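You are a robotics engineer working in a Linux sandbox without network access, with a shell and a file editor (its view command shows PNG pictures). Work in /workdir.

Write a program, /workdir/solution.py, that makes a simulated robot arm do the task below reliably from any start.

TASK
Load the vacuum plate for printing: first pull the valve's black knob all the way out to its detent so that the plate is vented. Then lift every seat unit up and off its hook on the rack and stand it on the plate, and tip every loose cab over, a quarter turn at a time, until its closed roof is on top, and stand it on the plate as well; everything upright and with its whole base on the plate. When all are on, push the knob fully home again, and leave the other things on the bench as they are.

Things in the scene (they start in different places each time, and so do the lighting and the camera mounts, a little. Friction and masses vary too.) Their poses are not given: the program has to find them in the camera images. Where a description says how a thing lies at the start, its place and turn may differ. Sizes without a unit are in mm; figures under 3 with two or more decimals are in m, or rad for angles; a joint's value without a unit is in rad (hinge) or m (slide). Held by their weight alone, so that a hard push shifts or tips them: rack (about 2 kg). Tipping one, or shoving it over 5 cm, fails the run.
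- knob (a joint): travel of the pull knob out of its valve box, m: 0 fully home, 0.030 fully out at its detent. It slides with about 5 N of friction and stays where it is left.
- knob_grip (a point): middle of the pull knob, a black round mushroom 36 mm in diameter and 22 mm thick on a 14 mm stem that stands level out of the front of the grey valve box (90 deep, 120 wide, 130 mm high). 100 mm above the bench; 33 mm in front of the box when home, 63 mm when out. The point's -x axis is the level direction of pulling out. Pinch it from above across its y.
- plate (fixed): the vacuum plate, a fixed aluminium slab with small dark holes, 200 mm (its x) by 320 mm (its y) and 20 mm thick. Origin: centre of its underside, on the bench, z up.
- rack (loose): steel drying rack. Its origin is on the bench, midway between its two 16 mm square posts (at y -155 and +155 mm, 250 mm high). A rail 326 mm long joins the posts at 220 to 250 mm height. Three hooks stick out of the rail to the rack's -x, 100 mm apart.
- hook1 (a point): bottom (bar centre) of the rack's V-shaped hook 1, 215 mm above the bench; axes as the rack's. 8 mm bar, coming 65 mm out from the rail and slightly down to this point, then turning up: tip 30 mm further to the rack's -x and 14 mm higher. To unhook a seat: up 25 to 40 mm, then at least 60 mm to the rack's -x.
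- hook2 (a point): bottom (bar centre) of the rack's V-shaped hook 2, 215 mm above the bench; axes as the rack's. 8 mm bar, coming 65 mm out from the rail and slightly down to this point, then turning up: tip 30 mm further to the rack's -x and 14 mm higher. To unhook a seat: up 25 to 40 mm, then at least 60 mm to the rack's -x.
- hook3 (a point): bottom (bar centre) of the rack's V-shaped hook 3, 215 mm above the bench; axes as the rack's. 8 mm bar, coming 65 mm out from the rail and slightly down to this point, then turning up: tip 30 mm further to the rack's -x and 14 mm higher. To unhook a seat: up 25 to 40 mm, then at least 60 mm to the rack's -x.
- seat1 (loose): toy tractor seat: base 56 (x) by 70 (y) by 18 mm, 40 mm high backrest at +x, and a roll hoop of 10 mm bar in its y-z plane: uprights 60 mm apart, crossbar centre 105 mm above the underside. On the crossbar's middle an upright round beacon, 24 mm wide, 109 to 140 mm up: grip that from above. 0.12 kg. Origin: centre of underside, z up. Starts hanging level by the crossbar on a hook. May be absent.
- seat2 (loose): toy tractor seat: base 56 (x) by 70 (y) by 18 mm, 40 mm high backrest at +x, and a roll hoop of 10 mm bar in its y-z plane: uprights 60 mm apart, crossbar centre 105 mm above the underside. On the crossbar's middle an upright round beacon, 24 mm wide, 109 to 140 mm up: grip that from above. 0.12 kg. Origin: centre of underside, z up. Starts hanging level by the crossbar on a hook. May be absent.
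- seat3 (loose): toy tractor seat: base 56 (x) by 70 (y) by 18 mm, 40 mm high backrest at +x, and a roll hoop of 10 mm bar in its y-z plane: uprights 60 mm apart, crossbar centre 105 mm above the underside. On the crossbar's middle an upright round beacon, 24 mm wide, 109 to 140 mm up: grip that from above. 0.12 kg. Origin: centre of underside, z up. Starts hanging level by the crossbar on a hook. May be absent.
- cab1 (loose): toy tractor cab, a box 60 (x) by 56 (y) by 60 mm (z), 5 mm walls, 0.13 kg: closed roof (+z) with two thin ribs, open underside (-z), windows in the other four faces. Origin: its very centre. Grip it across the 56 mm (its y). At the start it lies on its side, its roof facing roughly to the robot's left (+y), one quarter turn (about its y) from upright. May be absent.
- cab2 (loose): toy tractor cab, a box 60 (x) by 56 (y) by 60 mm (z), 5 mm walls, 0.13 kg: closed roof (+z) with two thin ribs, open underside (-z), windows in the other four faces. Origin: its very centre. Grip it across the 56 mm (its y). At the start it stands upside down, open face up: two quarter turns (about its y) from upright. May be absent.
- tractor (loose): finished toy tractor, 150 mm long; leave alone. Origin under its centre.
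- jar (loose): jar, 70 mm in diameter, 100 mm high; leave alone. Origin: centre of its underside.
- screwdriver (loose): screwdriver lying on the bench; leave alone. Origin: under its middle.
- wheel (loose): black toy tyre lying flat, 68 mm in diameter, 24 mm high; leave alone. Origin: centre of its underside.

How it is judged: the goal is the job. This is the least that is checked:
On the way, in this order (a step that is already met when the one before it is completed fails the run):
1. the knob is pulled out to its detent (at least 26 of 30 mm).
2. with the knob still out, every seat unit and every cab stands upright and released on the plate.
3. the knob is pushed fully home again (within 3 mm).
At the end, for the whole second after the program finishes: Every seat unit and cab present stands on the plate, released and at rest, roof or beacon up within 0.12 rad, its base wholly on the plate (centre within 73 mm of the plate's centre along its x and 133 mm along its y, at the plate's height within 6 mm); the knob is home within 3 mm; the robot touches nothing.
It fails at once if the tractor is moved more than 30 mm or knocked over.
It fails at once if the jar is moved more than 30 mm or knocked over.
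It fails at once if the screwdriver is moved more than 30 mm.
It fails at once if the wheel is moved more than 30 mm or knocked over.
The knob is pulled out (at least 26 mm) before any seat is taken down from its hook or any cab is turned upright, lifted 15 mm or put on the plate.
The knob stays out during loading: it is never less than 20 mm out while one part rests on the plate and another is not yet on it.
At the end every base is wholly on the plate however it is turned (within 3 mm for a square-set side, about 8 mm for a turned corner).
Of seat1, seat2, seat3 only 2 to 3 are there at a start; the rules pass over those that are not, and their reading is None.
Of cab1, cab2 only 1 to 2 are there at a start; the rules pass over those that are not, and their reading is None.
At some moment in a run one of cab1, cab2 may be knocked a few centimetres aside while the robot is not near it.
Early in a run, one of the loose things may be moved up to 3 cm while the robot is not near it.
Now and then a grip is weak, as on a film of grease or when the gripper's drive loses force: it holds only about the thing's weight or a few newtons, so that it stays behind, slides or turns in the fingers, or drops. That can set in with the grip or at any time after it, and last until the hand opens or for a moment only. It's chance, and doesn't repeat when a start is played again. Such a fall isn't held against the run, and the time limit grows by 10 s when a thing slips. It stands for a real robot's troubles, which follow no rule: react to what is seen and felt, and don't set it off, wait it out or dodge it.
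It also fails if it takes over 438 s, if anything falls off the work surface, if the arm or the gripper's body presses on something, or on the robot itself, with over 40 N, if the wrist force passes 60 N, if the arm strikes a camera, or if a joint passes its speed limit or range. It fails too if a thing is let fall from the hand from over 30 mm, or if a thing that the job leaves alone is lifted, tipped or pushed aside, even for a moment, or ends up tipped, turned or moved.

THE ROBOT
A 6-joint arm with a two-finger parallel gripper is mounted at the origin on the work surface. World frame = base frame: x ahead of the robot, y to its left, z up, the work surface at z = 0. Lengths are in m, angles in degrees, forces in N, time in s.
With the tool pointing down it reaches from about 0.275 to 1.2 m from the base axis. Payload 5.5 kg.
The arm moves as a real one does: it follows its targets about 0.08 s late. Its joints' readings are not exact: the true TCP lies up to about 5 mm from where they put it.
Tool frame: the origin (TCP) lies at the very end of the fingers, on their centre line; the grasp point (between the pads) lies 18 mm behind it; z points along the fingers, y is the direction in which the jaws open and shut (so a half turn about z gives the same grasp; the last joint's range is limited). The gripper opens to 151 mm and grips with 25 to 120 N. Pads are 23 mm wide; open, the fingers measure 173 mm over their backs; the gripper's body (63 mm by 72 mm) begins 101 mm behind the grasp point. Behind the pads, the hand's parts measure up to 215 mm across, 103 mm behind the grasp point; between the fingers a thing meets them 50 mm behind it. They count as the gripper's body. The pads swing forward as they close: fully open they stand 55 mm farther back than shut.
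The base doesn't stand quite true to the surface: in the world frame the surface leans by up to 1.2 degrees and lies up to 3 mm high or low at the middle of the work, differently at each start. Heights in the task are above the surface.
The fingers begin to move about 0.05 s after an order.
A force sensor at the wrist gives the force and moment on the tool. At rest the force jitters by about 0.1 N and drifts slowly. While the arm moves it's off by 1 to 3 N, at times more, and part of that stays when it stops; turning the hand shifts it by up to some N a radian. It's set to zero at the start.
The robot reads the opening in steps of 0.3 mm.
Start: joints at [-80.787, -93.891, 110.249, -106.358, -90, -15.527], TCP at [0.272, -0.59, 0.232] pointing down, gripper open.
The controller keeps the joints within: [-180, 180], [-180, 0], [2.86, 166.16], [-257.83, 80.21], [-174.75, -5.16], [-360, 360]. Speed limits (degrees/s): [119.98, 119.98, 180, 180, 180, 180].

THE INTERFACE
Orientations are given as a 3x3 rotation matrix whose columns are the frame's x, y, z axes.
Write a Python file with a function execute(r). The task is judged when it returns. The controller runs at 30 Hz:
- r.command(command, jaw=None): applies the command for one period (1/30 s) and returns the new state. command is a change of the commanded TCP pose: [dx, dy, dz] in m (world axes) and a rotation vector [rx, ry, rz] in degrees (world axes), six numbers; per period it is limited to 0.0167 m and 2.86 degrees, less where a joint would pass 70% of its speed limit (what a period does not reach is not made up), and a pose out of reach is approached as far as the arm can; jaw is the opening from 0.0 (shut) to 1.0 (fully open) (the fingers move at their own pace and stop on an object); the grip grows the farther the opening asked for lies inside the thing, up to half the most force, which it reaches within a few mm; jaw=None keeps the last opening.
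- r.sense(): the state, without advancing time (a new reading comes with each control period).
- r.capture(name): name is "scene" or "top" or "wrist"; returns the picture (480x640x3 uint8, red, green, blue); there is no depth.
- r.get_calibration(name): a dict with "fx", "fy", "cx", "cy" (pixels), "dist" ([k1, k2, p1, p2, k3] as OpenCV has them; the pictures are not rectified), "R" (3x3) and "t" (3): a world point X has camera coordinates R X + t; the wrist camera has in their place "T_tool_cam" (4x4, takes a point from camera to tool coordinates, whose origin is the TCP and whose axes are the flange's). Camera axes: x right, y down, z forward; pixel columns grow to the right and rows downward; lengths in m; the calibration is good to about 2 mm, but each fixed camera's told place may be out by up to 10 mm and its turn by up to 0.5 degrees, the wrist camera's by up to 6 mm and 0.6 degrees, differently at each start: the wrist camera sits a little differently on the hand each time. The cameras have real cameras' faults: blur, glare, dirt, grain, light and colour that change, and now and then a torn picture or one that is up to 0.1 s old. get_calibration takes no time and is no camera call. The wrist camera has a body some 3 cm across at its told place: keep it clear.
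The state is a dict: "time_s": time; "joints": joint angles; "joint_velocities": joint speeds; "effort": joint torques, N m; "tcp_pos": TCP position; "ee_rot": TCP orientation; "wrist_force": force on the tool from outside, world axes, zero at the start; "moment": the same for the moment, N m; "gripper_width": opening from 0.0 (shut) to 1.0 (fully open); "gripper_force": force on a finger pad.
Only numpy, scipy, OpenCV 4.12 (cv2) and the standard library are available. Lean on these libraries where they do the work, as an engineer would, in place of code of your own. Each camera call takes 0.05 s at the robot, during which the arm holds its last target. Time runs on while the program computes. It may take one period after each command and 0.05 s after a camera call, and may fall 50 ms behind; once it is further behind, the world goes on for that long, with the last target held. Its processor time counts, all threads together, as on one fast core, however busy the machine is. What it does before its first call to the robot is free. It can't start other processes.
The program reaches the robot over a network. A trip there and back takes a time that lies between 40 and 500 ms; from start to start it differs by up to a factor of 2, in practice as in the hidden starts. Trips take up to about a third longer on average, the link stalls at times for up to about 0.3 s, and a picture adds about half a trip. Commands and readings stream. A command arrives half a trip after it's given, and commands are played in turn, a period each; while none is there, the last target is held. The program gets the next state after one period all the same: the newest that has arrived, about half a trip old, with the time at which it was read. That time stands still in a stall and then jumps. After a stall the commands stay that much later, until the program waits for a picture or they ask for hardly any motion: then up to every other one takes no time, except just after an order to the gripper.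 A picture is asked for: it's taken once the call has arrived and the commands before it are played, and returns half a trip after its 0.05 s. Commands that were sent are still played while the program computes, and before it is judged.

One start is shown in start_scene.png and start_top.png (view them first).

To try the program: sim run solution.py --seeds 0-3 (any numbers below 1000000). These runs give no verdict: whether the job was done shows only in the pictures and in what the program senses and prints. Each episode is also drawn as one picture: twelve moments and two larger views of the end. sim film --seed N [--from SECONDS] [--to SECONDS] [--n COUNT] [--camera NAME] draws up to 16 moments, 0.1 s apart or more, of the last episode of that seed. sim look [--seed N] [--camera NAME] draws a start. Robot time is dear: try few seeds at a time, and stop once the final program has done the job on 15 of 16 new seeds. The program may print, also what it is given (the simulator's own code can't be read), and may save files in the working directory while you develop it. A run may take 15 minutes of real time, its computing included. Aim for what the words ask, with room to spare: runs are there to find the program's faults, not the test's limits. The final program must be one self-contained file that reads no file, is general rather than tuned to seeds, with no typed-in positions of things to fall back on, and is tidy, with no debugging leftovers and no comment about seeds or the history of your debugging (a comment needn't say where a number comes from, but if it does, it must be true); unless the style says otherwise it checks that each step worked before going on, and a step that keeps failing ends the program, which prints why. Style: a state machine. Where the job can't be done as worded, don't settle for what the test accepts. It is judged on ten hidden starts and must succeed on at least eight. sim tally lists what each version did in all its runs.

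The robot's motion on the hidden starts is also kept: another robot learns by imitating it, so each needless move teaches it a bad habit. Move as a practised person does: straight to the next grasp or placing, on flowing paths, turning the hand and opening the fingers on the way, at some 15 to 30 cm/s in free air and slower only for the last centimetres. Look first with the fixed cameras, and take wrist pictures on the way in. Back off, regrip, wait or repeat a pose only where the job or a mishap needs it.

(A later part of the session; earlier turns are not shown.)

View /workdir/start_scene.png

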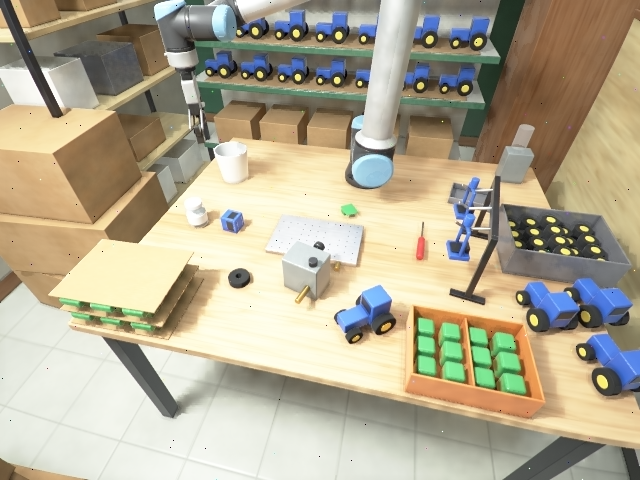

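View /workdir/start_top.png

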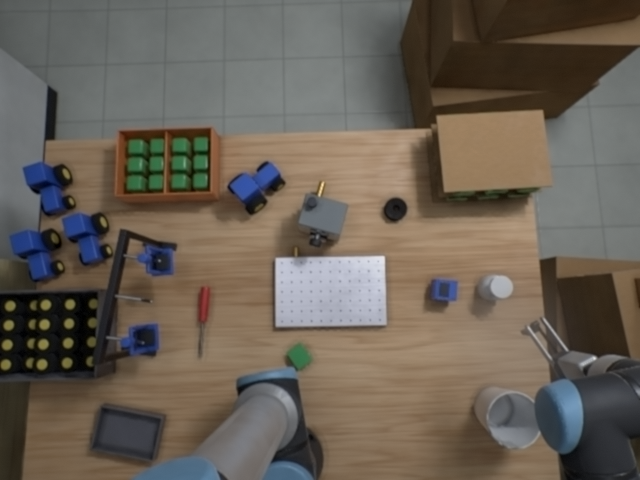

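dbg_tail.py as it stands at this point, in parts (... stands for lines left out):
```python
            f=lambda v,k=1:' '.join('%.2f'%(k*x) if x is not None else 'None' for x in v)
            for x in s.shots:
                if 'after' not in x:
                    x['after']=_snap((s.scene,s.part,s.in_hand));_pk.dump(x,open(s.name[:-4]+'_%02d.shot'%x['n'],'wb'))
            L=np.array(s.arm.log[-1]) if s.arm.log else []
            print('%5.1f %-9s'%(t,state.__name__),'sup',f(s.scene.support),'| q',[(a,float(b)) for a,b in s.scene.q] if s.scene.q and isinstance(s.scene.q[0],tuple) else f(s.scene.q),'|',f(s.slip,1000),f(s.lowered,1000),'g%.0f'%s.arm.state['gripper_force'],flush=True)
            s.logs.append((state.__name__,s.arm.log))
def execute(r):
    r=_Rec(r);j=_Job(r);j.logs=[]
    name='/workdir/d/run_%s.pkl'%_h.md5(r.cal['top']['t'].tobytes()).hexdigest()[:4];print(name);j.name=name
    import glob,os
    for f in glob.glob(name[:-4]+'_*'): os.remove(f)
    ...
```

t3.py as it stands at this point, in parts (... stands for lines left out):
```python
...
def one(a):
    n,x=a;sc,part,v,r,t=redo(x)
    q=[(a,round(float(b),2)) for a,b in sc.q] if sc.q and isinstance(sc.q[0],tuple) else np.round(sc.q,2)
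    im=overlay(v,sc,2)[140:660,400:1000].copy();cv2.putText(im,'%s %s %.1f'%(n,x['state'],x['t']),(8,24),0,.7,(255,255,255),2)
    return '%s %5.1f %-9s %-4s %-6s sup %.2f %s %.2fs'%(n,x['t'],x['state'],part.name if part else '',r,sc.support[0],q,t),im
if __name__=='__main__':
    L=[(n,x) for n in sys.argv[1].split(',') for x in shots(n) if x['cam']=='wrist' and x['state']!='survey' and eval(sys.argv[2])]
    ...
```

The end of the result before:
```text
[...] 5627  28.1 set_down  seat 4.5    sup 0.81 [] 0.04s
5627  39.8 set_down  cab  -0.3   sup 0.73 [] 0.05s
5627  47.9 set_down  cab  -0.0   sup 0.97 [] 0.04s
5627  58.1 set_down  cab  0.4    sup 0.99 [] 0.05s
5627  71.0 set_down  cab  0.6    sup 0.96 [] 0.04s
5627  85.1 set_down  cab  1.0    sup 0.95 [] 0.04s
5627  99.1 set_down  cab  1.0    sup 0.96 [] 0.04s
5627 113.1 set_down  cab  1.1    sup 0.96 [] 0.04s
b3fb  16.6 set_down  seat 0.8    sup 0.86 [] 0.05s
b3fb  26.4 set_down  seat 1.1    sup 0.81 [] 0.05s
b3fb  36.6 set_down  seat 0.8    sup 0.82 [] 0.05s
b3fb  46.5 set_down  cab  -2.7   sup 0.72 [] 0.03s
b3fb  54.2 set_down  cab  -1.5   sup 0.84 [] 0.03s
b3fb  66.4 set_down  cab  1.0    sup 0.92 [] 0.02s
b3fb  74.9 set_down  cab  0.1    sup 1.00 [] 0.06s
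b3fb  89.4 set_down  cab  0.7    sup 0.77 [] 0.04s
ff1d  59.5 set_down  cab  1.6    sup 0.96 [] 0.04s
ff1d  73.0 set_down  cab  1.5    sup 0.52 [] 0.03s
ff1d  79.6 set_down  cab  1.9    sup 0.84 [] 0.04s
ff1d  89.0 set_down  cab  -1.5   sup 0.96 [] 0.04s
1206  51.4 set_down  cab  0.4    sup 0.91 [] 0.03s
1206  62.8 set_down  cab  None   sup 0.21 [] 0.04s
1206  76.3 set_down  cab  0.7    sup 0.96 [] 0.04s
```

View /workdir/d/z.png

```bash
cd /workdir && python3 - <<'E'
import pickle,cv2,numpy as np
from viz import montage
ims=[pickle.load(open(f'd/s{k}.pkl','rb'))['top'][1][0][110:430,40:580,::-1] for k in range(12,24)]
cv2.imwrite('d/y.png',montage(ims,3))
E
cat t1.py
```

View /workdir/d/y.png

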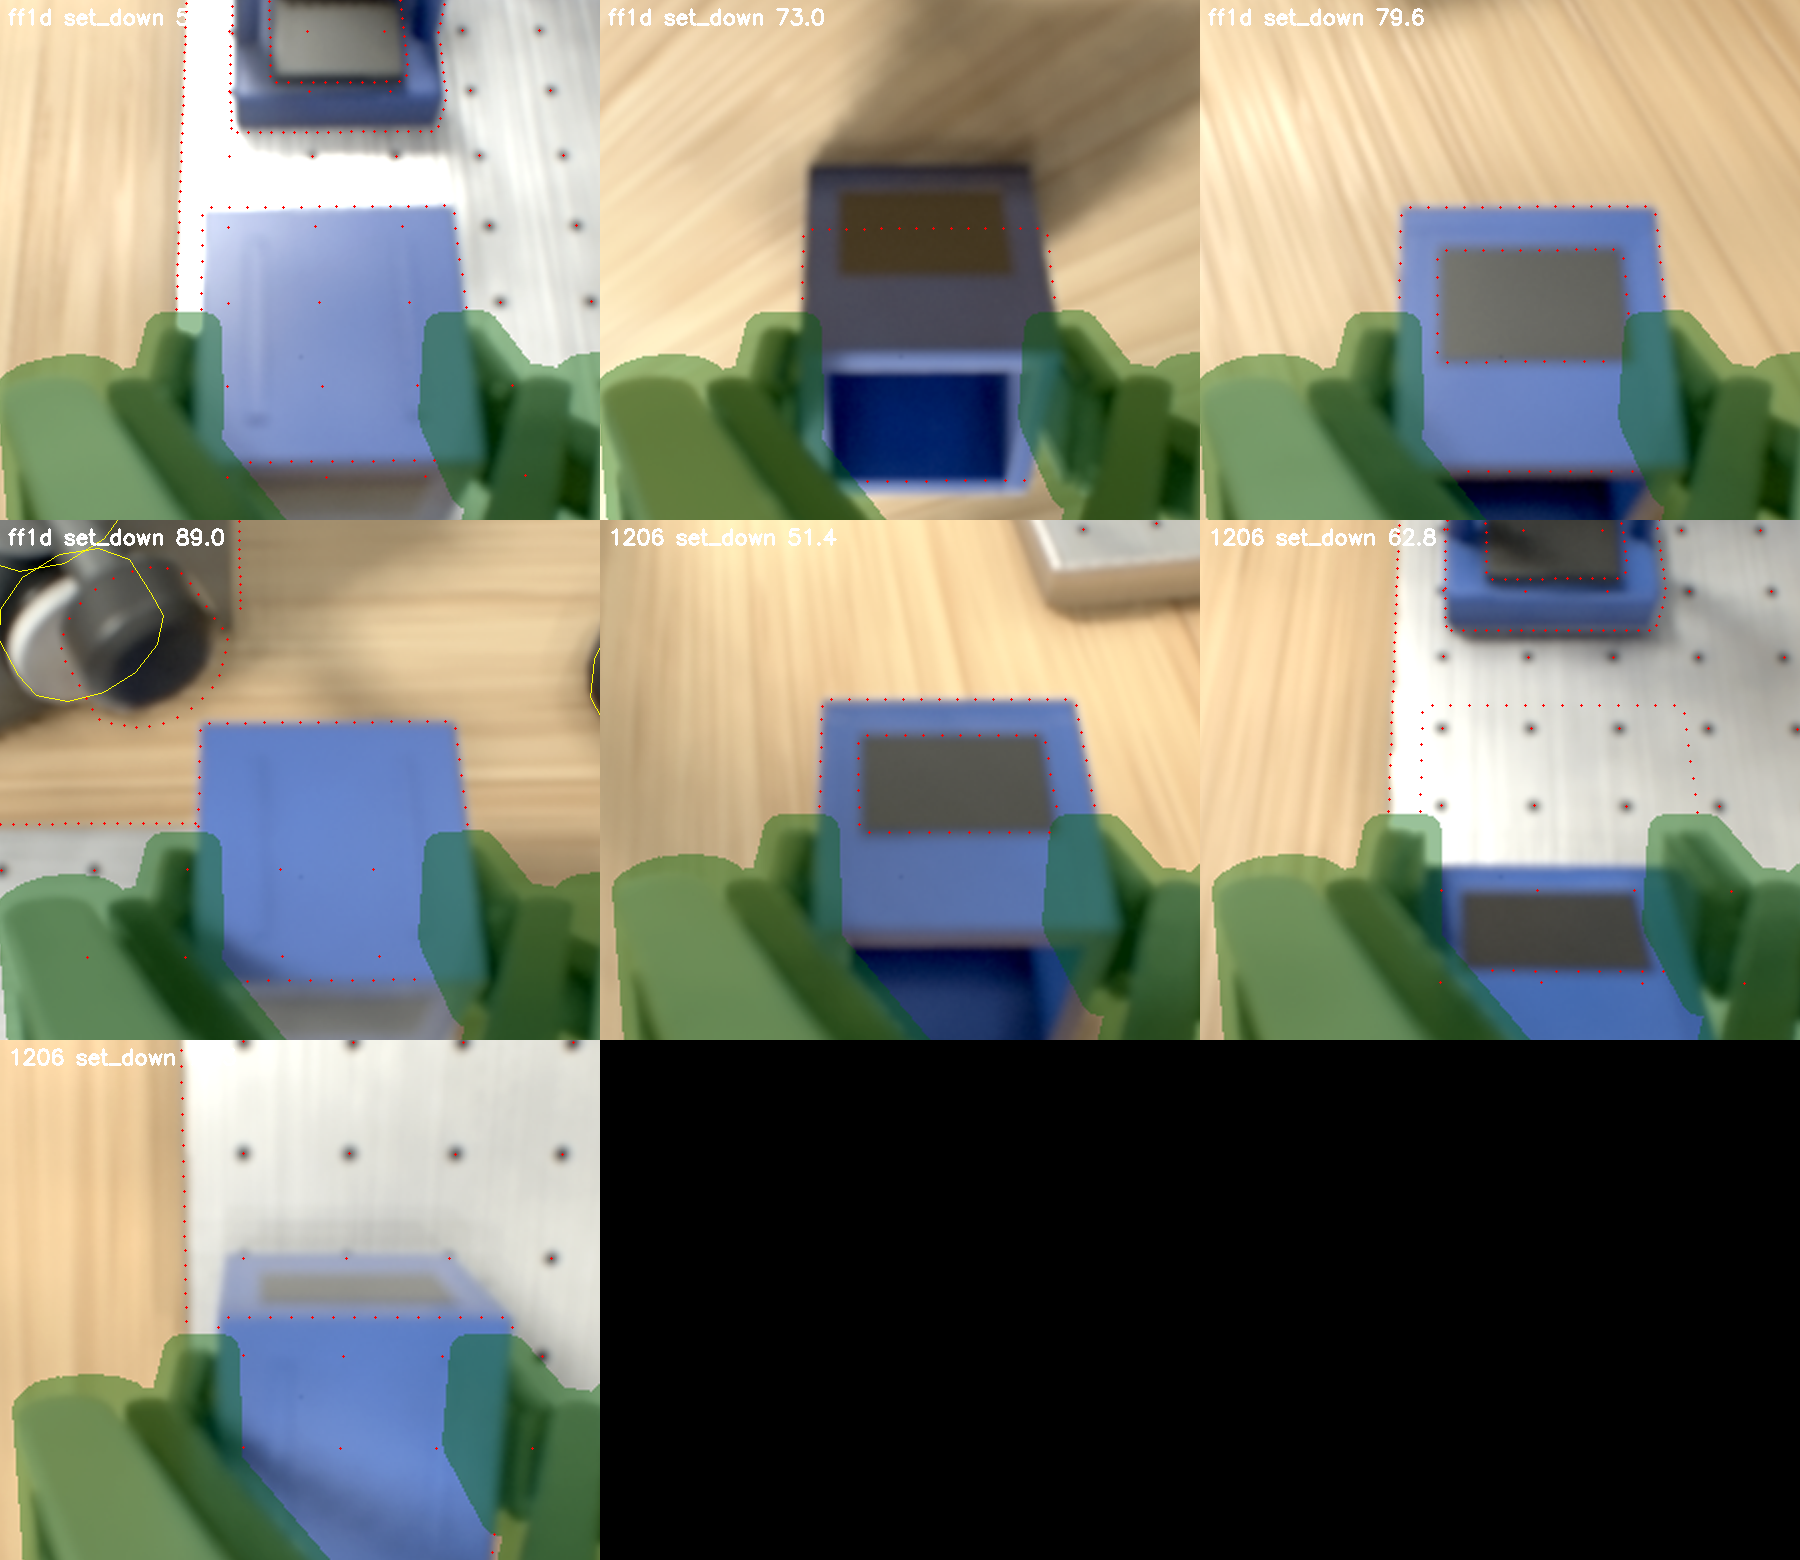

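```text
import os;os.environ['OPENBLAS_NUM_THREADS']='1'
import pickle,cv2,numpy as np,time,sys,solution as S
from viz import *
np.set_printoptions(precision=2,suppress=True,linewidth=200)
cal,pics,log=pickle.load(open('d/ex.pkl','rb'))
q=np.radians([l[2]['joints'] for l in log[::20]]);j,ok=S.inverse(S.forward(q)[5]);print('ik',abs(j-q).max(),ok.mean())
o=[];w=[];cm=[]
for k in range(*map(int,sys.argv[1:3])):
    d=pickle.load(open(f'd/s{k}.pkl','rb'));sc=S.Scene(R({n:d[n][0] for n in('top','scene','wrist')}))
    q=np.radians(d['s']['joints']);t=time.time()
    V={n:sc.view(n,d[n][1][0],q,.151) for n in('top','scene','wrist')}
    ok=S.calibrate_on_fingers(V['wrist'],sc.tool_chain(q),.151);t1=time.time()-t
    try: sc.survey(V['top'],V['scene'])
    except S.Mishap as e:print(e)
    print(k,'%.2f %.2f'%(t1,time.time()-t),ok,sc.belief.mean[sc.mounts['wrist'][1]]*1000,np.array(sc.q),np.array(getattr(sc,'support',0)))
    print('    ',[(p.name,p.hook,p.centre.round(3)[:2].tolist(),round(p.pose[2,2]),round(np.degrees(S.heading(p.pose[:3,1])))) for p in sc.parts])
    o.append(overlay(V['top'],sc)[110:400,:560])
    c=V['top'].colours;cm.append((255*np.dstack([c[1],c[2],c[3]])).astype(np.uint8)[110:400,:560])
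    im=overlay(V['wrist'],sc,1,[sc.plate])
    for u in V['wrist'].project(S.apply(sc.belief.pose(sc.tool_chain(q)),S.finger_edges(.151)[0])):cv2.circle(im,u.round().astype(int),1,(0,0,255),-1)
    w.append(im[230:400])
cv2.imwrite('d/z.png',montage(o,3));cv2.imwrite('d/z2.png',montage(w,3));cv2.imwrite('d/z3.png',montage(cm,3))
```

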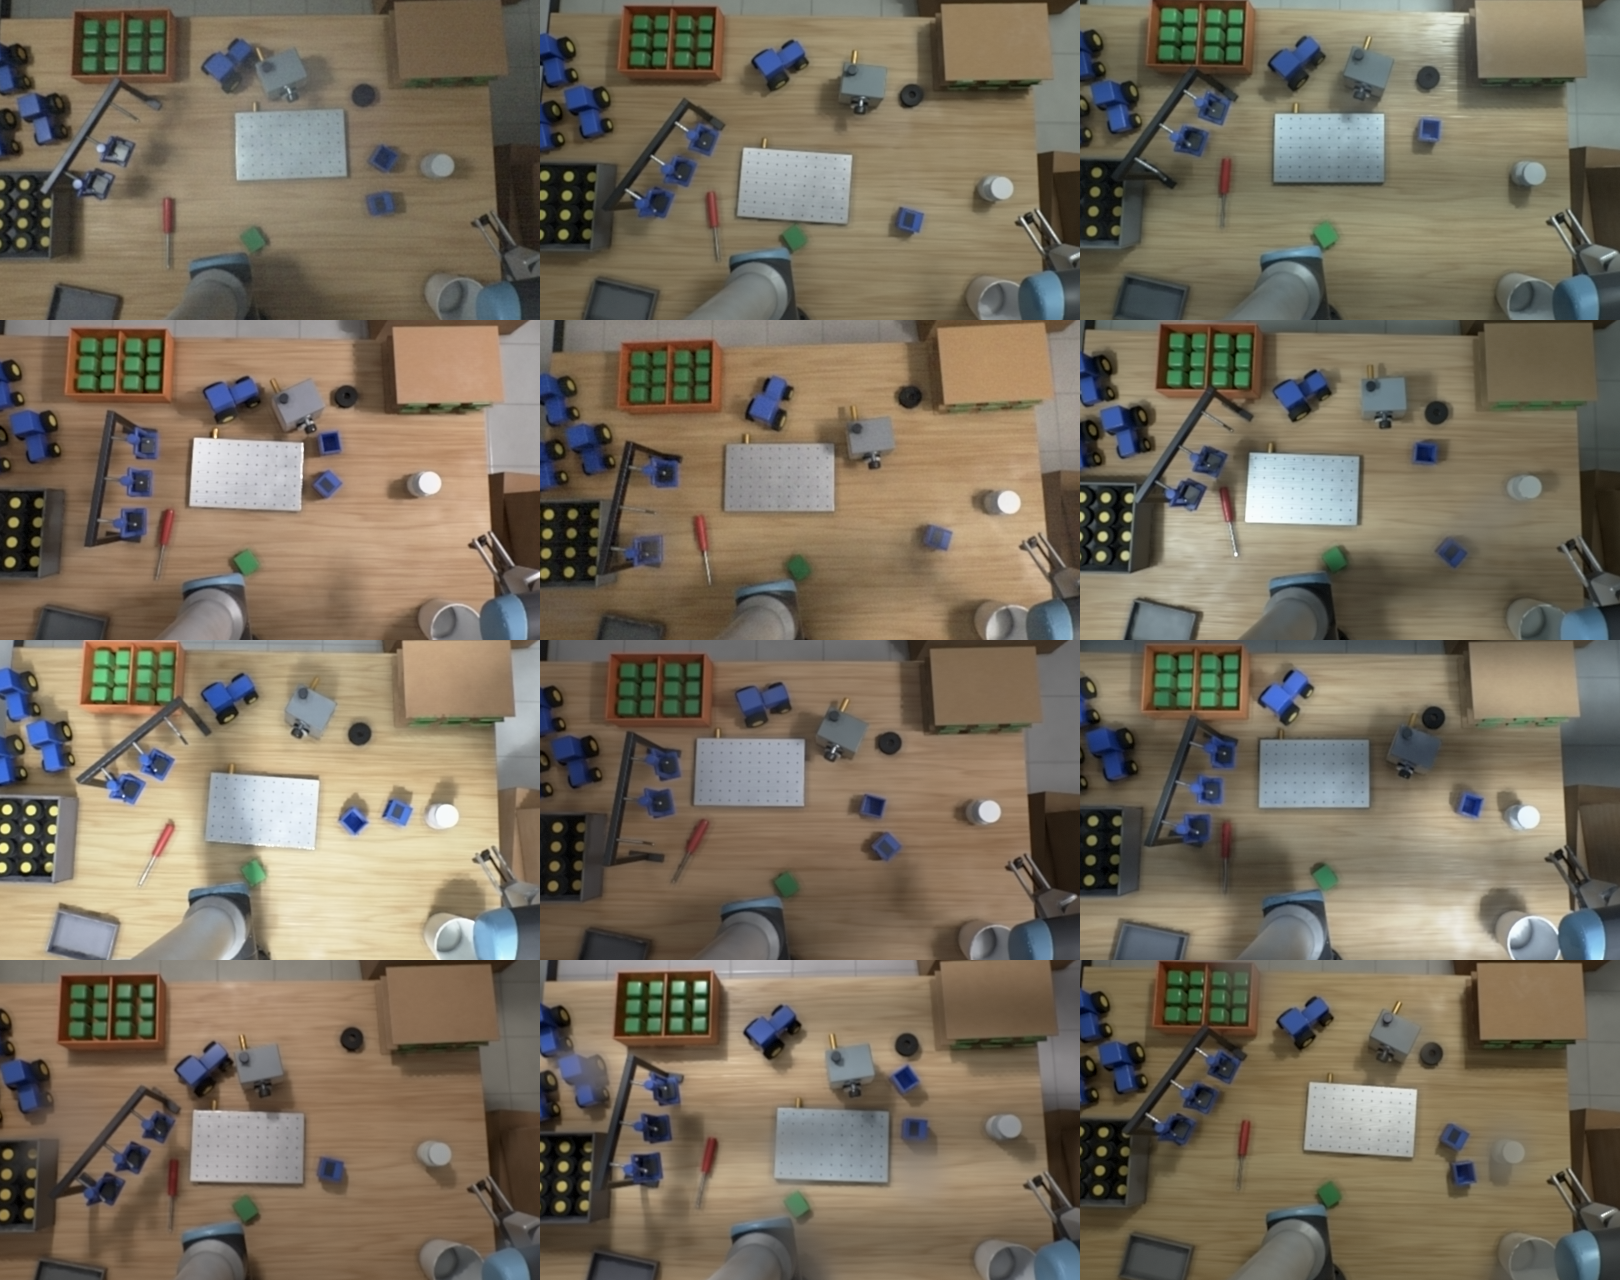

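```bash
cd /workdir && cp -r src src_v10 && cat > e1.py <<'E'
from ed import *
import re
# ---- geometry
sub(P,'''def backed(pose, distance):
    return pose @ shift(-Z * distance)


def raised(pose, height):
    return shift(Z * height) @ pose


''','')
sub(A,'''def apply(pose, points):''','''def turned(pose, rotvec, pivot):
    """A pose turned about an axis through a point."""
    return shift(pivot) @ turn(rotvec) @ shift(-pivot) @ pose


def backed(pose, distance):
    return pose @ shift(-Z * distance)


def raised(pose, height):
    return shift(Z * height) @ pose


def apply(pose, points):''')
sub(B,'''    def trace(self, eye, rays):''','''    def lowest(self, pose):
        return apply(pose, self.corners)[:, 2].min()

    def trace(self, eye, rays):''')
sub(B,'''for model in (PLATE, KNOB, VALVE, SEAT, CAB):
    model.edges
''','''SCREWDRIVER = Shape(block((-55, 55), (-15, 15), (0, 28), GREY), block((55, 170), (-6, 6), (0, 18), GREY))
for model in (PLATE, KNOB, VALVE, SEAT, CAB):
    model.edges  # worked out here, before the robot's clock starts
''')
# ---- vision
between(V,'def search(view','    best = None','''def search(view, shapes, poses, radius, step, ignore=(), count=500, plane=(X, Y)):
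    """Slide each of some poses in a plane; return the one that suits the picture best."""
    offsets, maps, eye = around(radius, step)[:, :2] @ plane, view.evidence(ignore), view.pose[:3, 3]
''')
between(V,'    pivot = shift(pose[:3, 3] if pivot','\n\ndef scan','''    return [turned(pose, Z * angle * DEG, pose[:3, 3] if pivot is None else pivot) for angle in degrees]
''')
between(V,'def refine(','\n\ndef calibrate_on','''def refine(view, outline, reaches, prior, plate=None):
    """Update the belief from an outline and the plate's holes; return the outline's support."""
    if len(outline.points) < 8:
        return 0.0
    for reach in reaches:
        matches = [match_edges(view, outline, reach)[0]] + (match_holes(view, plate, 1.5 * reach) if plate else [])
        for _ in range(2):
            view.belief.correct(view, matches, prior, 0.6 * reach)
    return match_edges(view, outline, 3)[1]
''')
sub(V,'''from where the fingertips appear; tell if that worked."""''','''from where the fingertips appear, if they show well."""''')
sub(V,'''        belief.mean, belief.cov = prior
    return support >= 0.6
''','''        belief.mean, belief.cov = prior
''')
# ---- scene
between(D,'def resting(','def is_hollow','''SEAT_LIES = [turn(rotvec * DEG) for rotvec in (X * 0, X * 90, X * -90, Y * 97, Y * -97)]
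CAB_LIES = [turn(rotvec * DEG) for rotvec in (Y * 0, Y * 90, Y * -90, Y * 180, X * 90, X * -90)]
CAB_SYMMETRIES = [lie @ turn(Z * spin * DEG) for spin in (0, 90) for lie in CAB_LIES]
LOADED_RACK = [Shape(*RACK.pieces[:3], alone=0.4),
               *[Shape(*moved(SEAT, shift((*hook[:2], HANGING_HEIGHT)))) for hook in HOOKS]]
CLOSED_VALVE = Shape(*VALVE.pieces, *moved(KNOB, shift(KNOB_HOME)), alone=0.8)


def resting(shape, orientation, place, floor):
    """A part on the side nearest to an orientation, its centre above a place, flat on a floor."""
    ups = [orientation[:3, :3] @ lie[2, :3] for lie in (SEAT_LIES if shape is SEAT else CAB_LIES)]
    righting = Rotation.align_vectors([Z], [max(ups, key=lambda up: up[2])])[0].as_rotvec()
    pose = turn(righting) @ placed(orientation, np.zeros(3))
    return placed(pose, np.r_[place[:2] - apply(pose, shape.centre)[:2], floor - shape.lowest(pose)])


''')
sub(D,'''        self.balls = SEAT_BALLS if shape is SEAT else CAB_BALLS
''','''        self.balls = SEAT_BALLS if shape is SEAT else CAB_BALLS
        self.balance = Z * (30 * MM if shape is SEAT else 0)  # about where its weight acts
''')
sub(D,'''        self.parts, self.tractors = [], []
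        self.q = []
''','''        self.parts, self.bystanders = [], []  # the latter: tractors and the screwdriver
''')
s=open('src/'+D).read()
s=s.replace('self.tractors','self.bystanders').replace('find_bystanders','find_jar_and_wheel')
s=re.sub(r' *self\.q(\.append| =).*\n','',s)
s=re.sub(r'self\.fit\((\w+), \[([\w.]+)\]',r'self.fit(\1, \2',s)
open('src/'+D,'w').write(s)
sub(J,'find_bystanders','find_jar_and_wheel')
between(D,'    def fit(self','    def blue_blobs','''    def fit(self, view, body, found=None, reaches=(6, 4, 3, 2), least=0.42, trial=False):
        """Fit a body to a picture's edges, from where it was found; return the support, 0 if too low.

        The belief learns nothing from a fit with too little support, nor from a trial.
        """
        prior = self.belief.mean, self.belief.cov
        if found is not None:
            steer(view, body, found, prior)
        outline = outline_of(view, body, [other for other in self.bodies if other.chain])
        support = refine(view, outline, reaches, prior, self.plate if view.wrist else None)
        if trial or support < least:
            self.belief.mean, self.belief.cov = prior
        return support if trial or support >= least else 0.0

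''')
sub(D,'''        self.fit(top, self.valve, reaches=(4, 3, 2), least=np.inf if trial else 0.5)
        return self.support[0]
''','''        return self.fit(top, self.valve, reaches=(4, 3, 2), least=0.5, trial=trial)

    def find_screwdriver(self, top):
        """Its handle is the slim red patch nearest to the plate; the blade is the lower end in the picture."""
        red, green, blue = cv2.split(top.image + 1)
        mask = np.uint8((red > 1.9 * green) & (green < 1.35 * blue))
        rects = [cv2.minAreaRect(top.at_height(contour[:, 0], 12 * MM)[:, :2].astype(np.float32))
                 for contour in cv2.findContours(mask, cv2.RETR_EXTERNAL, cv2.CHAIN_APPROX_SIMPLE)[0]]
        rects = [rect for rect in rects if 0.06 < max(rect[1]) < 0.14 and 0.008 < min(rect[1]) < 0.04]
        if rects:
            centre, size, angle = min(rects, key=lambda rect: norm(rect[0] - self.plate.centre[:2]))
            along = spun(shift((*centre, 0)), angle + 90 * (size[1] > size[0]) + np.array([0, 180]))
            self.bystanders.append(Body(self.belief, SCREWDRIVER, (min(along, key=lambda pose: pose[0, 0]),)))
'''.replace('the blade is the lower end in the picture','its blade points to the robot'))
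sub(D,'''        self.find_jar_and_wheel(top)
''','''        self.find_jar_and_wheel(top)
        self.find_screwdriver(top)
''')
between(D,'    def follow_cab','    def best_camera','''    def close_in(self, view, part, rough):
        """The best find near a rough pose of a part that may be on the bench, on the plate or leaning."""
        shape, others, finds = part.shape, self.others(part), []
        centre = apply(rough, shape.centre)
        for floor in (0, PLATE_TOP):
            height = apply(resting(shape, rough, centre, floor), shape.centre)[2]
            spot = view.at_height(view.project(centre[None]), height)[0]
            poses = spun(resting(shape, rough, spot, floor), range(-10, 11, 5), spot)
            pose = self.lay(part, search(view, [shape], poses, 10 * MM, 2 * MM, others, 400).pose)
            finds.append(search(view, [shape], [pose], 6 * MM, 2 * MM, others, 900))
        return max(finds, key=lambda find: find.score)

    def follow_cab(self, view, cab):
        """Look for a cab around its last place, in case it was knocked aside; tell if it shows."""
        find = search(view, [CAB], spun(cab.pose, range(-45, 45, 15)), 96 * MM, 8 * MM, self.others(cab), 200)
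        find = self.close_in(view, cab, find.pose)
        if find.quality < 0.1 or find.seen < 0.5:
            return False
        cab.rest_at(find.pose)
        return True

''')
sub(D,'''is still well on it, by a fixed camera."""''','''is still well on it, as far as it shows."""''')
sub(D,"(0.3 if part.shape is CAB else -0.1)","(0.3 if part.shape is CAB or view.wrist else -0.1)")
between(D,'    def floor_under','    def identify_cab','''    def floor_under(self, points, margin=0.0):
        local = apply(inv(self.plate.pose), points)
        return PLATE_TOP * (np.abs(local[..., :2]) < PLATE_HALF - margin).all(-1)

    def stands_on_plate(self, part, margin=3 * MM):
        base = apply(part.pose, part.shape.pieces[0].corners)
        return part.hook is None and part.upright and self.floor_under(base, margin).all()

    def lay(self, part, pose):
        """How a part rests near a pose: flat on the bench or the plate, or leaning on the plate's edge."""
        shape, plate = part.shape, self.plate.pose
        centre = apply(pose, shape.centre)
        flat, floors = resting(shape, pose, centre, 0), []
        if not self.floor_under(apply(flat, shape.edges.points), 4 * MM).any():
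            return flat
        if self.floor_under(apply(flat, part.balance)):
            return raised(flat, PLATE_TOP)
        local = apply(inv(plate), apply(flat, part.balance))
        across = np.argmax(np.abs(local[:2]) - PLATE_HALF)
        hinge, poses = np.cross(Z, plate[:3, across]) * np.sign(local[across]), []
        for angle in range(0, 36, 3):
            tilted = turned(flat, hinge * angle * DEG, apply(flat, shape.centre))
            points = apply(tilted, shape.edges.points)
            poses.append(raised(tilted, (self.floor_under(points) - points[:, 2]).max()))
        return min(poses, key=lambda pose: apply(pose, part.balance)[2])

    def settle(self, view, part, pose, least=0.42):
        """Fit a part to a wrist picture, from a rough pose in which it rests; return the support."""
        pose = self.lay(part, pose)
        if np.abs(pose[2, :3]).max() > np.cos(2 * DEG):
            part.rest_at(pose, (6, 6, 0.5))
        else:
            part.rest_at(pose, (6, 6, 3), (5, 5, 5))
        return self.fit(view, part, least=least)

'''.replace("flat, floors = resting(shape, pose, centre, 0), []","flat = resting(shape, pose, centre, 0)"))
between(D,'        floor = self.floor_under(cab.centre)','        top_score','''        finds = [search(view, [CAB], [self.lay(cab, expected @ symmetry)], 4 * MM, 2 * MM, others, 900)
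                 for symmetry in CAB_SYMMETRIES]
''')
sub(D,"                self.settle(view, cab, find.pose)\n","                support = self.settle(view, cab, find.pose, 0)\n")
sub(D,"self.support[0] + 0.3","support + 0.3")
sub(D,"return self.settle(view, cab, max(results)[2] if results else expected, 0.5 - trust) and bool(results)","return self.settle(view, cab, max(results)[2] if results else expected, 0.5 - trust) > 0 and bool(results)")
between(D,'        others, finds = self.others(part), []\n        spots','        finds = [find for find in finds if find.quality > 0.2','''        others, finds = self.others(part), []
        blobs = [view.at_height(blob, 30 * MM) for blob in self.blue_blobs(view, others)]
        spots = [(blob.min(0) + blob.max(0)) / 2 for blob in blobs if 25 * MM < np.ptp(blob, axis=0).max() < 0.2]
        for spot in sorted(spots, key=lambda spot: norm((spot - part.centre)[:2]))[:2]:
            for lie in SEAT_LIES if part.shape is SEAT else CAB_LIES[:2]:
                poses = spun(resting(part.shape, lie, spot, self.floor_under(spot)), range(0, 360, 15), spot)
                find = search(view, [part.shape], poses, 42 * MM, 6 * MM, others, 300)
                finds.append(self.close_in(view, part, find.pose))
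''')
between(D,'    def see_in_hand',None,'''    def see_in_hand(self, view, part, readings, in_hand):
        """Fit a carried part, which may have slid or turned between the pads; tell if it shows."""
        tool = self.tool_chain(readings)
        hand = self.belief.pose(tool)

        def fit_from(pose, least):
            pivot = shift(-Z * 14 * MM)
            slip = self.belief.reset(part.joint, (2, 0.3, 4), (0.5, 4, 4 if part.shape is SEAT else 0.5))
            part.chain = tool + (pivot, slip, inv(hand @ pivot) @ pose)
            support = self.fit(view, part, reaches=(10, 6, 4, 2), least=least)
            part.chain = (part.pose if support else hand @ in_hand,)
            return support > 0

        pose = hand @ in_hand
        if fit_from(pose, 0.65):
            return True
        for degrees, radius, step in ((range(-90, 91, 15), 42, 6), (range(-10, 11, 5), 8, 2)):
            centre = apply(pose, part.shape.centre)
            poses = [turned(pose, hand[:3, 1] * angle * DEG, centre) for angle in degrees]
            pose = search(view, [part.shape], poses, radius * MM, step * MM, self.others(part),
                          plane=hand[:3, (0, 2)].T).pose
        return fit_from(pose, 0.55)

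    def see_released(self, view, part):
        """Fit a part that has just been let go; tell if it rests about as it was set down."""
        if part.hook is not None:
            return self.find_on_hook(view, part.hook) and self.fit(view, part, least=0.35)
        return self.identify_cab(view, part, 0.2) if part.shape is CAB else self.settle(view, part, part.pose)
''')
# ---- planner
sub(P,"JAW_ROOM, HOVER, UNHOOK_UP, UNHOOK_OUT = 20 * MM, 24 * MM, 30 * MM, 76 * MM","""JAW_ROOM, UNHOOK_UP, UNHOOK_OUT = 20 * MM, 30 * MM, 76 * MM
LIFT, HOVER = 45 * MM, 34 * MM  # how high a part leaves its place, and arrives over the next""")
sub(P,"hand, keep=None)","hand)")
sub(P,'''        width = 2 * np.abs(np.cross(side, Z) @ pose[:3, :3]) @ CAB_HALF
        cost = 0 if width < 58 * MM else 8
''','''        side = side * (1, 1, 0) / norm(side[:2])
        gripped = np.abs(np.cross(side, Z) @ pose[:3, :3]).argmax()
        width, cost = 2 * CAB_HALF[gripped], 8 * (gripped != 1) + 40 * abs(pose[2, gripped])
''')
sub(P,"1.1 * MM","0.75 * MM")
sub(P,'apply(pose, SEAT.corners)[:, 2].min()','SEAT.lowest(pose)')
sub(P,"turned = tip @ part.pose\n        if turned[2, 2]","tipped = tip @ part.pose\n        if tipped[2, 2]")
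sub(P,"resting(shape, turned,","resting(shape, tipped,")
# ---- arm
s=open('src/'+M).read();s=re.sub(r' *self\.log.*\n','',s);open('src/'+M,'w').write(s)
sub(M,"BUMP = 18.0         # N; more than this in free air is a collision","""BUMP = 18.0      # N at the wrist; more than this in free air is a collision
FIRM_GRIP = 8.0  # N on a pad""")
sub(M,'''    @property
    def grip_lost''','''    @property
    def grip_weak(self):
        return self.holding and self.state["gripper_force"] < FIRM_GRIP

    @property
    def grip_lost''')
between(M,'    def follow(','        for i, readings','''    def follow(self, steps, opening=None, wary=0.0):
        """Play a trajectory, setting the jaws on the way.

        Stop on a bump or a lost grip and, within a level distance of the start (wary), on a weak one.
        """
        limit, start = max(BUMP, norm(self.force) + 8), self.pose[:2, 3]
''')
sub(M,"            if self.grip_lost:\n                for share","            if self.grip_lost or (self.grip_weak and norm(self.pose[:2, 3] - start) < wary):\n                for share")
sub(M,'''raise Mishap("the part slipped out of the fingers")''','''raise Mishap("the part slipped out of the fingers" if self.grip_lost else "the grip went weak")''')
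sub(M,'self.state["gripper_force"] > 4','self.state["gripper_force"] > FIRM_GRIP')
sub(M,"steady >= 20","steady >= 12")
sub(M,'''        start, rest = self.pose, self.unloaded if yielding else self.force
''','''        start, pressing = self.pose, (self.unloaded - self.force) @ direction > 7
        rest = self.unloaded if yielding or pressing else self.force
''')
sub(M,"range(300)","range(900)")
sub(M,"if reached > limit or self.grip_lost:","if reached > limit or (self.grip_weak if yielding else self.grip_lost):")
sub(M,'''        last reading, which bounds the force however late the readings come.
''','''        last reading, which bounds the force however late the readings come. A yielding hand holds
        something that runs in a guide: it gives way sideways, and gives up if its grip goes weak.
''')
sub(M,"            if resistance > force + (0 if reached > free - 3 * MM else 5):","            if resistance > force + (0 if pressing or reached > free - 3 * MM else 5):")
# ---- job
sub(J,'''    def enter(self, state):
        return state()

''','')
sub(J,"state = self.enter(state)","state = state()")
sub(J,"skip=None, load=None):","skip=None, load=None, wary=0.0):")
sub(J,"        self.way_out = []\n        arm.follow(steps, opening)","        self.way_out = []\n        arm.follow(steps, opening, wary)")
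sub(J,'''        self.part = self.transfer = self.in_hand = None
''','''        self.part = self.transfer = self.in_hand = None
        self.troubled = False  # the part in the hand has slipped or bumped into something
''')
sub(J,'''    choose -> find_knob -> inspect -> work_knob (push) -> withdraw
''','''    choose -> find_knob -> inspect -> work_knob (push) -> withdraw
    A mishap on the way leads to rescue while the part is still in the hand, else to recover.
''')
sub(J,"self.carry: self.recover,","self.carry: self.rescue, self.rescue: self.set_down,\n                       ")
sub(J,"offset[1, 1] > np.cos(6 * DEG) and norm(offset[:3, 3]) < 35 * MM:","offset[1, 1] > np.cos(6 * DEG) and norm(offset[:3, 3] * (1, 8, 1)) < 60 * MM:")
between(J,'        self.in_hand = inv(grasp.pose)','    def check(self)','''        self.in_hand, self.troubled = inv(grasp.pose) @ part.pose, False
        if part.hook is None:
            self.way_out = [(raised(arm.pose, LIFT), NEAR)]
        else:
            above = raised(arm.pose, UNHOOK_UP)
            self.way_out = [(above, CLOSE), (shift(-UNHOOK_OUT * self.scene.rack.pose[:3, 0]) @ above, NEAR)]
        return self.carry

    def carry(self):
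        """Lift the part, off its hook if it hangs, and turn it on the way to just above its place."""
        arm, part = self.arm, self.part
        load = np.c_[apply(self.in_hand, part.balls[:, :3]), part.balls[:, 3]]
        over = raised(self.transfer.goal @ inv(self.in_hand), HOVER + 20 * MM * self.troubled)
        wary = 0.0 if self.troubled else np.inf if part.hook is None else 12 * MM
        try:
            self.move([(over, FAST)], skip=part, load=load, wary=wary)
        finally:
            part.chain = (self.scene.frames(arm.measured)[5] @ self.in_hand,)
        part.hook = None
        return self.set_down

    def rescue(self):
        """A part sits badly in the fingers: put it back if it has hardly left, else go on higher up."""
        arm, grasp = self.arm, self.transfer.grasp
        if arm.grip_lost:
            return self.recover
        self.troubled = True
        away = (arm.pose - grasp.pose)[:3, 3] * (1, 1, 0)
        if norm(away) > (35 * MM if self.part.hook is None else UNHOOK_OUT):
            self.way_out = [(raised(arm.pose, 20 * MM), NEAR)]
            return self.carry
        if self.part.hook is not None and norm(away) > 3 * MM:
            self.move_straight([(shift(-away) @ arm.pose, CLOSE)])
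        self.transfer = self.transfer._replace(goal=grasp.pose @ self.in_hand)
        return self.set_down

    def set_down(self):
        """See how the part sits in the fingers, lower it until it touches, and let go."""
        scene, arm, part, goal = self.scene, self.arm, self.part, self.transfer.goal
        view = arm.look("wrist")
        if arm.grip_lost:
            raise Mishap(f"the {part.name} slipped out of the fingers")
        expected = arm.pose @ self.in_hand
        seen = scene.see_in_hand(view, part, arm.measured, self.in_hand)
        gap, seen_gap = (part.shape.lowest(pose) - part.shape.lowest(goal) for pose in (expected, part.pose))
        astray = (part.centre - apply(expected, part.shape.centre)) * (1, 1, 0)
        if norm(astray) > 7 * MM and seen_gap > 10 * MM and part.hook is None:
            self.move_straight([(shift(-astray) @ arm.pose, CLOSE)])
            part.chain = (shift(-astray) @ part.pose,)
        sag = max(gap - seen_gap - 3 * MM, 0)
        free = gap - 1.5 * sag - (5 if self.troubled else 2) * MM if seen else 0
        limit = seen_gap - 3 * MM if arm.grip_weak else max(gap, seen_gap) + 6 * MM  # slack pads feel nothing
        arm.feel(-Z, max(free, 0), limit, 4, 1 * MM)
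        self.let_go(self.transfer.grasp.width)
        if part.hook is None:
            part.chain = (scene.lay(part, part.pose),)
        else:
            part.hang_at(goal)
        return self.check

''')
between(J,'        if arm.holding and not arm.grip_lost:','        if arm.holding:\n            self.let_go','')
sub(J,'''        view = arm.look("wrist")
        if part.hook is not None and part in''','''        view = arm.look("wrist")
        for other in scene.parts:
            other.loaded = other.loaded and scene.still_loaded(view, other)
        if part.hook is not None and part in''')
E
python3 e1.py && cat > dbg_tail.py <<'E'

import pickle as _pk, hashlib as _h, traceback as _tb, io as _io, os as _os, glob as _gl, time as _t
class _Rec:
    def __init__(s,r): s.r=r;s.log=[];s.cal={n:r.get_calibration(n) for n in('top','scene','wrist')}
    def get_calibration(s,n): return s.cal[n]
    def sense(s): x=s.r.sense();s.log.append(('s',x));return x
    def command(s,c,j=None): x=s.r.command(c,j);s.log.append(('c',x,c,j));return x
    def capture(s,n): s.img=s.r.capture(n);return s.img
_G={id(v):k for k,v in list(globals().items()) if isinstance(v,Shape) or (isinstance(v,type) and v.__module__==Job.__module__)}
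class _P(_pk.Pickler):
    def persistent_id(s,o): return _G.get(id(o))
def _snap(o):
    b=_io.BytesIO();_P(b).dump(o);return b.getvalue()
_N=[]
_refine=refine
def refine(*a,**k):
    x=_refine(*a,**k);_N.append('%.2f'%x);return x
_feel=Arm.feel
def _f(s,d,free,lim,*a,**k):
    x=_feel(s,d,free,lim,*a,**k);_N.append('feel(free %.1f lim %.1f)=%s'%(free*1e3,lim*1e3,x and round(x*1e3,1)));return x
Arm.feel=_f
_sl=Scene.still_loaded
def _s(s,v,p):
    x=_sl(s,v,p);_N.append('%s:%s'%(p.name,x));return x
Scene.still_loaded=_s
class _Job(Job):
    def __init__(s,r):
        super().__init__(r);s.shots=[];look=s.arm.look
        def spy(name):
            v=look(name)
            s.shots.append(dict(n=len(s.shots),state=s.now,t=s.arm.state['time_s'],cam=name,img=r.img,q=s.arm.measured,w=s.arm.width,goal=s.knob_goal,before=_snap((s.scene,s.part,s.in_hand))));return v
        s.arm.look=spy
def _wrap(name):
    def f(s):
        s.now=name;_N.clear();t=s.arm.state['time_s']
        try: return getattr(Job,name)(s)
        finally:
            for x in s.shots:
                if 'after' not in x:
                    x['after']=_snap((s.scene,s.part,s.in_hand));_pk.dump(x,open(s.name[:-4]+'_%02d.shot'%x['n'],'wb'))
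            if _N or name not in('pick','carry','choose'): print('%5.1f %-9s'%(t,name),s.part.name if s.part else '',*_N,flush=True)
    f.__name__=name;setattr(_Job,name,f)
for _n in 'survey find_knob work_knob choose aim pick carry rescue set_down check recover inspect withdraw'.split(): _wrap(_n)
def execute(r):
    r=_Rec(r);j=_Job(r)
    name='/workdir/d/run_%s.pkl'%_h.md5(r.cal['top']['t'].tobytes()).hexdigest()[:4];print(name);j.name=name
    for f in _gl.glob(name[:-4]+'_*'): _os.remove(f)
    try: j.run()
    except Exception: print(_tb.format_exc())
    finally:
        print('peak %.0f N'%max(norm(x[1]['wrist_force']) for x in r.log))
        _pk.dump((r.cal,r.log,[],len(j.shots)),open(name,'wb'))
E
sh build.sh
cat >> viz.py <<'E'
_th=thaw
def thaw(b):
    sc,part,ih=_th(b)
    if hasattr(sc,'tractors'): sc.bystanders=sc.tractors
    for p in sc.parts+([part] if part else []): p.balance=S.Z*(0.03 if p.shape is S.SEAT else 0)
    return sc,part,ih
SUP=[];_r=S.refine
def _rf(*a,**k):
    x=_r(*a,**k);SUP.append(round(float(x),2));return x
S.refine=_rf
E
cat > t3.py <<'E'
import os;os.environ['OPENBLAS_NUM_THREADS']='1'
import sys,time;from viz import *
from multiprocessing import Pool
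def redo(x):
    sc,part,ih=thaw(x['before']);v=sc.view(x['cam'],x['img'],x['q'],x['w']);st=x['state'];SUP.clear();t=time.time()
    if st=='find_knob':
        if x['goal']: S.calibrate_on_fingers(v,sc.tool_chain(x['q']),x['w'])
        r=sc.see_knob(v,bool(x['goal'])),round(sc.knob_travel*1000,1)
    elif st=='aim': r=sc.see_ahead(v,part)
    elif st=='set_down':
        e=sc.frames(x['q'])[5]@ih;r=sc.see_in_hand(v,part,x['q'],ih),round(1000*(part.shape.lowest(e)-part.shape.lowest(part.pose)),1),round(np.degrees(np.linalg.norm(cv2.Rodrigues(e[:3,:3].T@part.pose[:3,:3])[0])))
    elif st=='check': r=sc.see_released(v,part)
    elif st=='recover': r=sc.search_for(v,part)
    else: r=None
    return sc,part,v,r,time.time()-t
def one(a):
    n,x=a;sc,part,v,r,t=redo(x);old=thaw(x['after'])[1];d=''
    if part: d='d%.1f up %s'%(1000*np.linalg.norm(old.centre-part.centre),part.pose[2,:3].round(2))
    im=overlay(v,sc,2)[140:660,400:1000].copy() if 'F' not in sys.argv else overlay(v,sc,1)
    cv2.putText(im,'%s %s %.1f'%(n,x['state'],x['t']),(8,24),0,.7,(255,255,255),2)
    return '%s %5.1f %-9s %-4s %-6s %s %s %.2fs'%(n,x['t'],x['state'],part.name if part else '',r,SUP,d,t),im
if __name__=='__main__':
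    L=[(n,x) for n in sys.argv[1].split(',') for x in shots(n) if x['cam']=='wrist' and x['state']!='survey' and eval(sys.argv[2])]
    out=Pool(4).map(one,L);print('\n'.join(o[0] for o in out))
    cv2.imwrite('d/z.png',montage([o[1] for o in out[:12]],3))
E
python3 t3.py ff1d,1206,ebc2,b3cb "x['state'] in ('aim','check','recover')"; python3 t3.py ff1d,1206 "x['state']=='set_down' and 60<x['t']<75"
```

View /workdir/d/z.png

```text
ff1d  13.1 aim       seat 0.8493860692565878 [0.85] d0.0 up [-0.02 -0.01  1.  ] 0.14s
ff1d  20.7 check     seat 0.8292170875595377 [0.83] d0.0 up [0. 0. 1.] 0.03s
ff1d  23.3 aim       seat 0.8806366279787471 [0.88] d0.0 up [-0.03 -0.    1.  ] 0.12s
ff1d  30.8 check     seat 0.8497639602239897 [0.85] d0.0 up [0. 0. 1.] 0.03s
ff1d  33.4 aim       seat 0.8991832582293695 [0.9] d0.0 up [-0.02 -0.    1.  ] 0.14s
ff1d  42.3 check     seat 0.8291404725308096 [0.83] d0.0 up [0. 0. 1.] 0.04s
ff1d  45.8 aim       cab  True   [0.76, 0.76, 0.5, 0.5, 0.76] d0.0 up [-1.  0.  0.] 0.16s
ff1d  52.3 recover   cab  True   [] d1.9 up [-1.  0.  0.] 0.12s
ff1d  54.5 aim       cab  True   [0.95, 0.61, 0.95] d0.0 up [-1.  0.  0.] 0.12s
ff1d  62.3 check     cab  True   [0.87, 0.87, 0.54, 0.54, 0.87] d0.0 up [0. 0. 1.] 0.35s
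ff1d  65.3 aim       cab  True   [0.97, 0.49, 0.97] d0.0 up [-0.  0. -1.] 0.24s
ff1d  74.4 check     cab  True   [0.24, 0.67, 0.88, 0.65, 0.88] d0.0 up [-0. -0. -1.] 0.22s
ff1d  82.7 check     cab  True   [0.81, 0.52, 0.81] d0.0 up [-1.  0.  0.] 0.17s
ff1d  92.3 check     cab  True   [0.98, 0.98, 0.57, 0.57, 0.98] d0.0 up [0. 0. 1.] 0.27s
1206  12.0 aim       seat 0.9047680646294719 [0.9] d0.0 up [-0.02 -0.01  1.  ] 0.20s
1206  18.6 check     seat 0.7835341566607998 [0.78] d0.0 up [0. 0. 1.] 0.02s
1206  20.8 aim       seat 0.8049260455897977 [0.8] d0.0 up [-0.01 -0.    1.  ] 0.14s
1206  29.6 check     seat 0.8079518305257897 [0.81] d0.0 up [0. 0. 1.] 0.02s
1206  32.3 aim       seat 0.9121534438257817 [0.91] d0.0 up [-0.03 -0.01  1.  ] 0.10s
1206  42.4 check     seat 0.7501817418804613 [0.75] d0.0 up [0. 0. 1.] 0.03s
1206  45.5 aim       cab  True   [0.55, 0.96, 0.96] d0.0 up [-0.  0. -1.] 0.13s
1206  54.0 check     cab  True   [0.91, 0.64, 0.91] d0.0 up [-1. -0.  0.] 0.11s
1206  63.8 check     cab  False  [0.23, 0.01, 0.11] d3.0 up [0. 0. 1.] 0.13s
1206  66.0 recover   cab  False  [] d132.8 up [0. 0. 1.] 0.19s
1206  68.5 aim       cab  False  [0.32, 0.3, 0.21, 0.34] d7.9 up [ 1. -0.  0.] 0.16s
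1206  70.5 recover   cab  True   [] d1.3 up [0. 0. 1.] 0.12s
1206  72.4 aim       cab  True   [0.94, 0.94, 0.48, 0.94] d0.0 up [0. 0. 1.] 0.17s
1206  78.5 check     cab  True   [0.97, 0.97, 0.36, 0.42, 0.97] d0.0 up [0. 0. 1.] 0.27s
ebc2  12.5 aim       seat 0.8432493538801945 [0.84] d0.0 up [-0.02 -0.    1.  ] 0.20s
ebc2  19.6 check     seat 0.6967803456729071 [0.7] d0.0 up [0. 0. 1.] 0.05s
ebc2  22.0 aim       seat 0.8587966986178884 [0.86] d0.0 up [-0.02 -0.    1.  ] 0.15s
ebc2  32.0 check     seat 0.6950372255894632 [0.7] d0.0 up [0. 0. 1.] 0.04s
ebc2  36.1 aim       cab  True   [0.5, 0.99, 0.99] d0.0 up [-0.  0. -1.] 0.21s
ebc2  46.2 check     cab  True   [0.81, 0.62, 0.81] d0.0 up [-1.  0.  0.] 0.17s
ebc2  54.6 check     cab  True   [0.91, 0.99, 0.51, 0.75, 0.91] d0.0 up [0. 0. 1.] 0.28s
ebc2  57.5 aim       cab  True   [0.87, 0.62, 0.51, 0.87] d0.0 up [-1.  0.  0.] 0.20s
ebc2  65.4 check     cab  True   [0.93, 0.95, 0.54, 0.57, 0.93] d0.0 up [0. 0. 1.] 0.17s
b3cb  12.5 aim       seat 0.7578820030662846 [0.76] d0.0 up [-0.03 -0.    1.  ] 0.13s
b3cb  19.2 check     seat 0.6678616802799314 [0.67] d0.0 up [0. 0. 1.] 0.03s
b3cb  21.6 aim       seat 0.8346464819032415 [0.83] d0.0 up [-0.02 -0.    1.  ] 0.18s
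b3cb  30.1 check     seat 0.7019804848628206 [0.7] d0.0 up [0. 0. 1.] 0.04s
b3cb  33.0 aim       seat 0.8324331419569994 [0.83] d0.0 up [-0.02 -0.    1.  ] 0.15s
b3cb  41.0 check     seat 0.6945749248016332 [0.69] d0.0 up [0. 0. 1.] 0.04s
b3cb  44.1 aim       cab  True   [0.69, 0.89, 0.89] d0.0 up [-0.  0. -1.] 0.20s
b3cb  53.0 check     cab  True   [0.74, 0.52, 0.74] d0.0 up [-1. -0.  0.] 0.19s
b3cb  60.5 check     cab  True   [0.99, 0.99, 0.77, 0.75, 0.99] d0.0 up [0. 0. 1.] 0.17s
b3cb  63.4 aim       cab  True   [0.9, 0.51, 0.9] d0.0 up [-1.  0.  0.] 0.12s
b3cb  70.1 check     cab  True   [0.87, 0.54, 0.87] d0.0 up [0. 0. 1.] 0.13s
ff1d  73.0 set_down  cab  (np.True_, np.float64(26.8), 80) [0.52, 0.93] d14.3 up [ 0.17 -0.   -0.99] 0.10s
1206  62.8 set_down  cab  (np.True_, np.float64(40.7), 64) [0.21, 0.75] d18.7 up [ 0.9  -0.01  0.44] 0.20s
```

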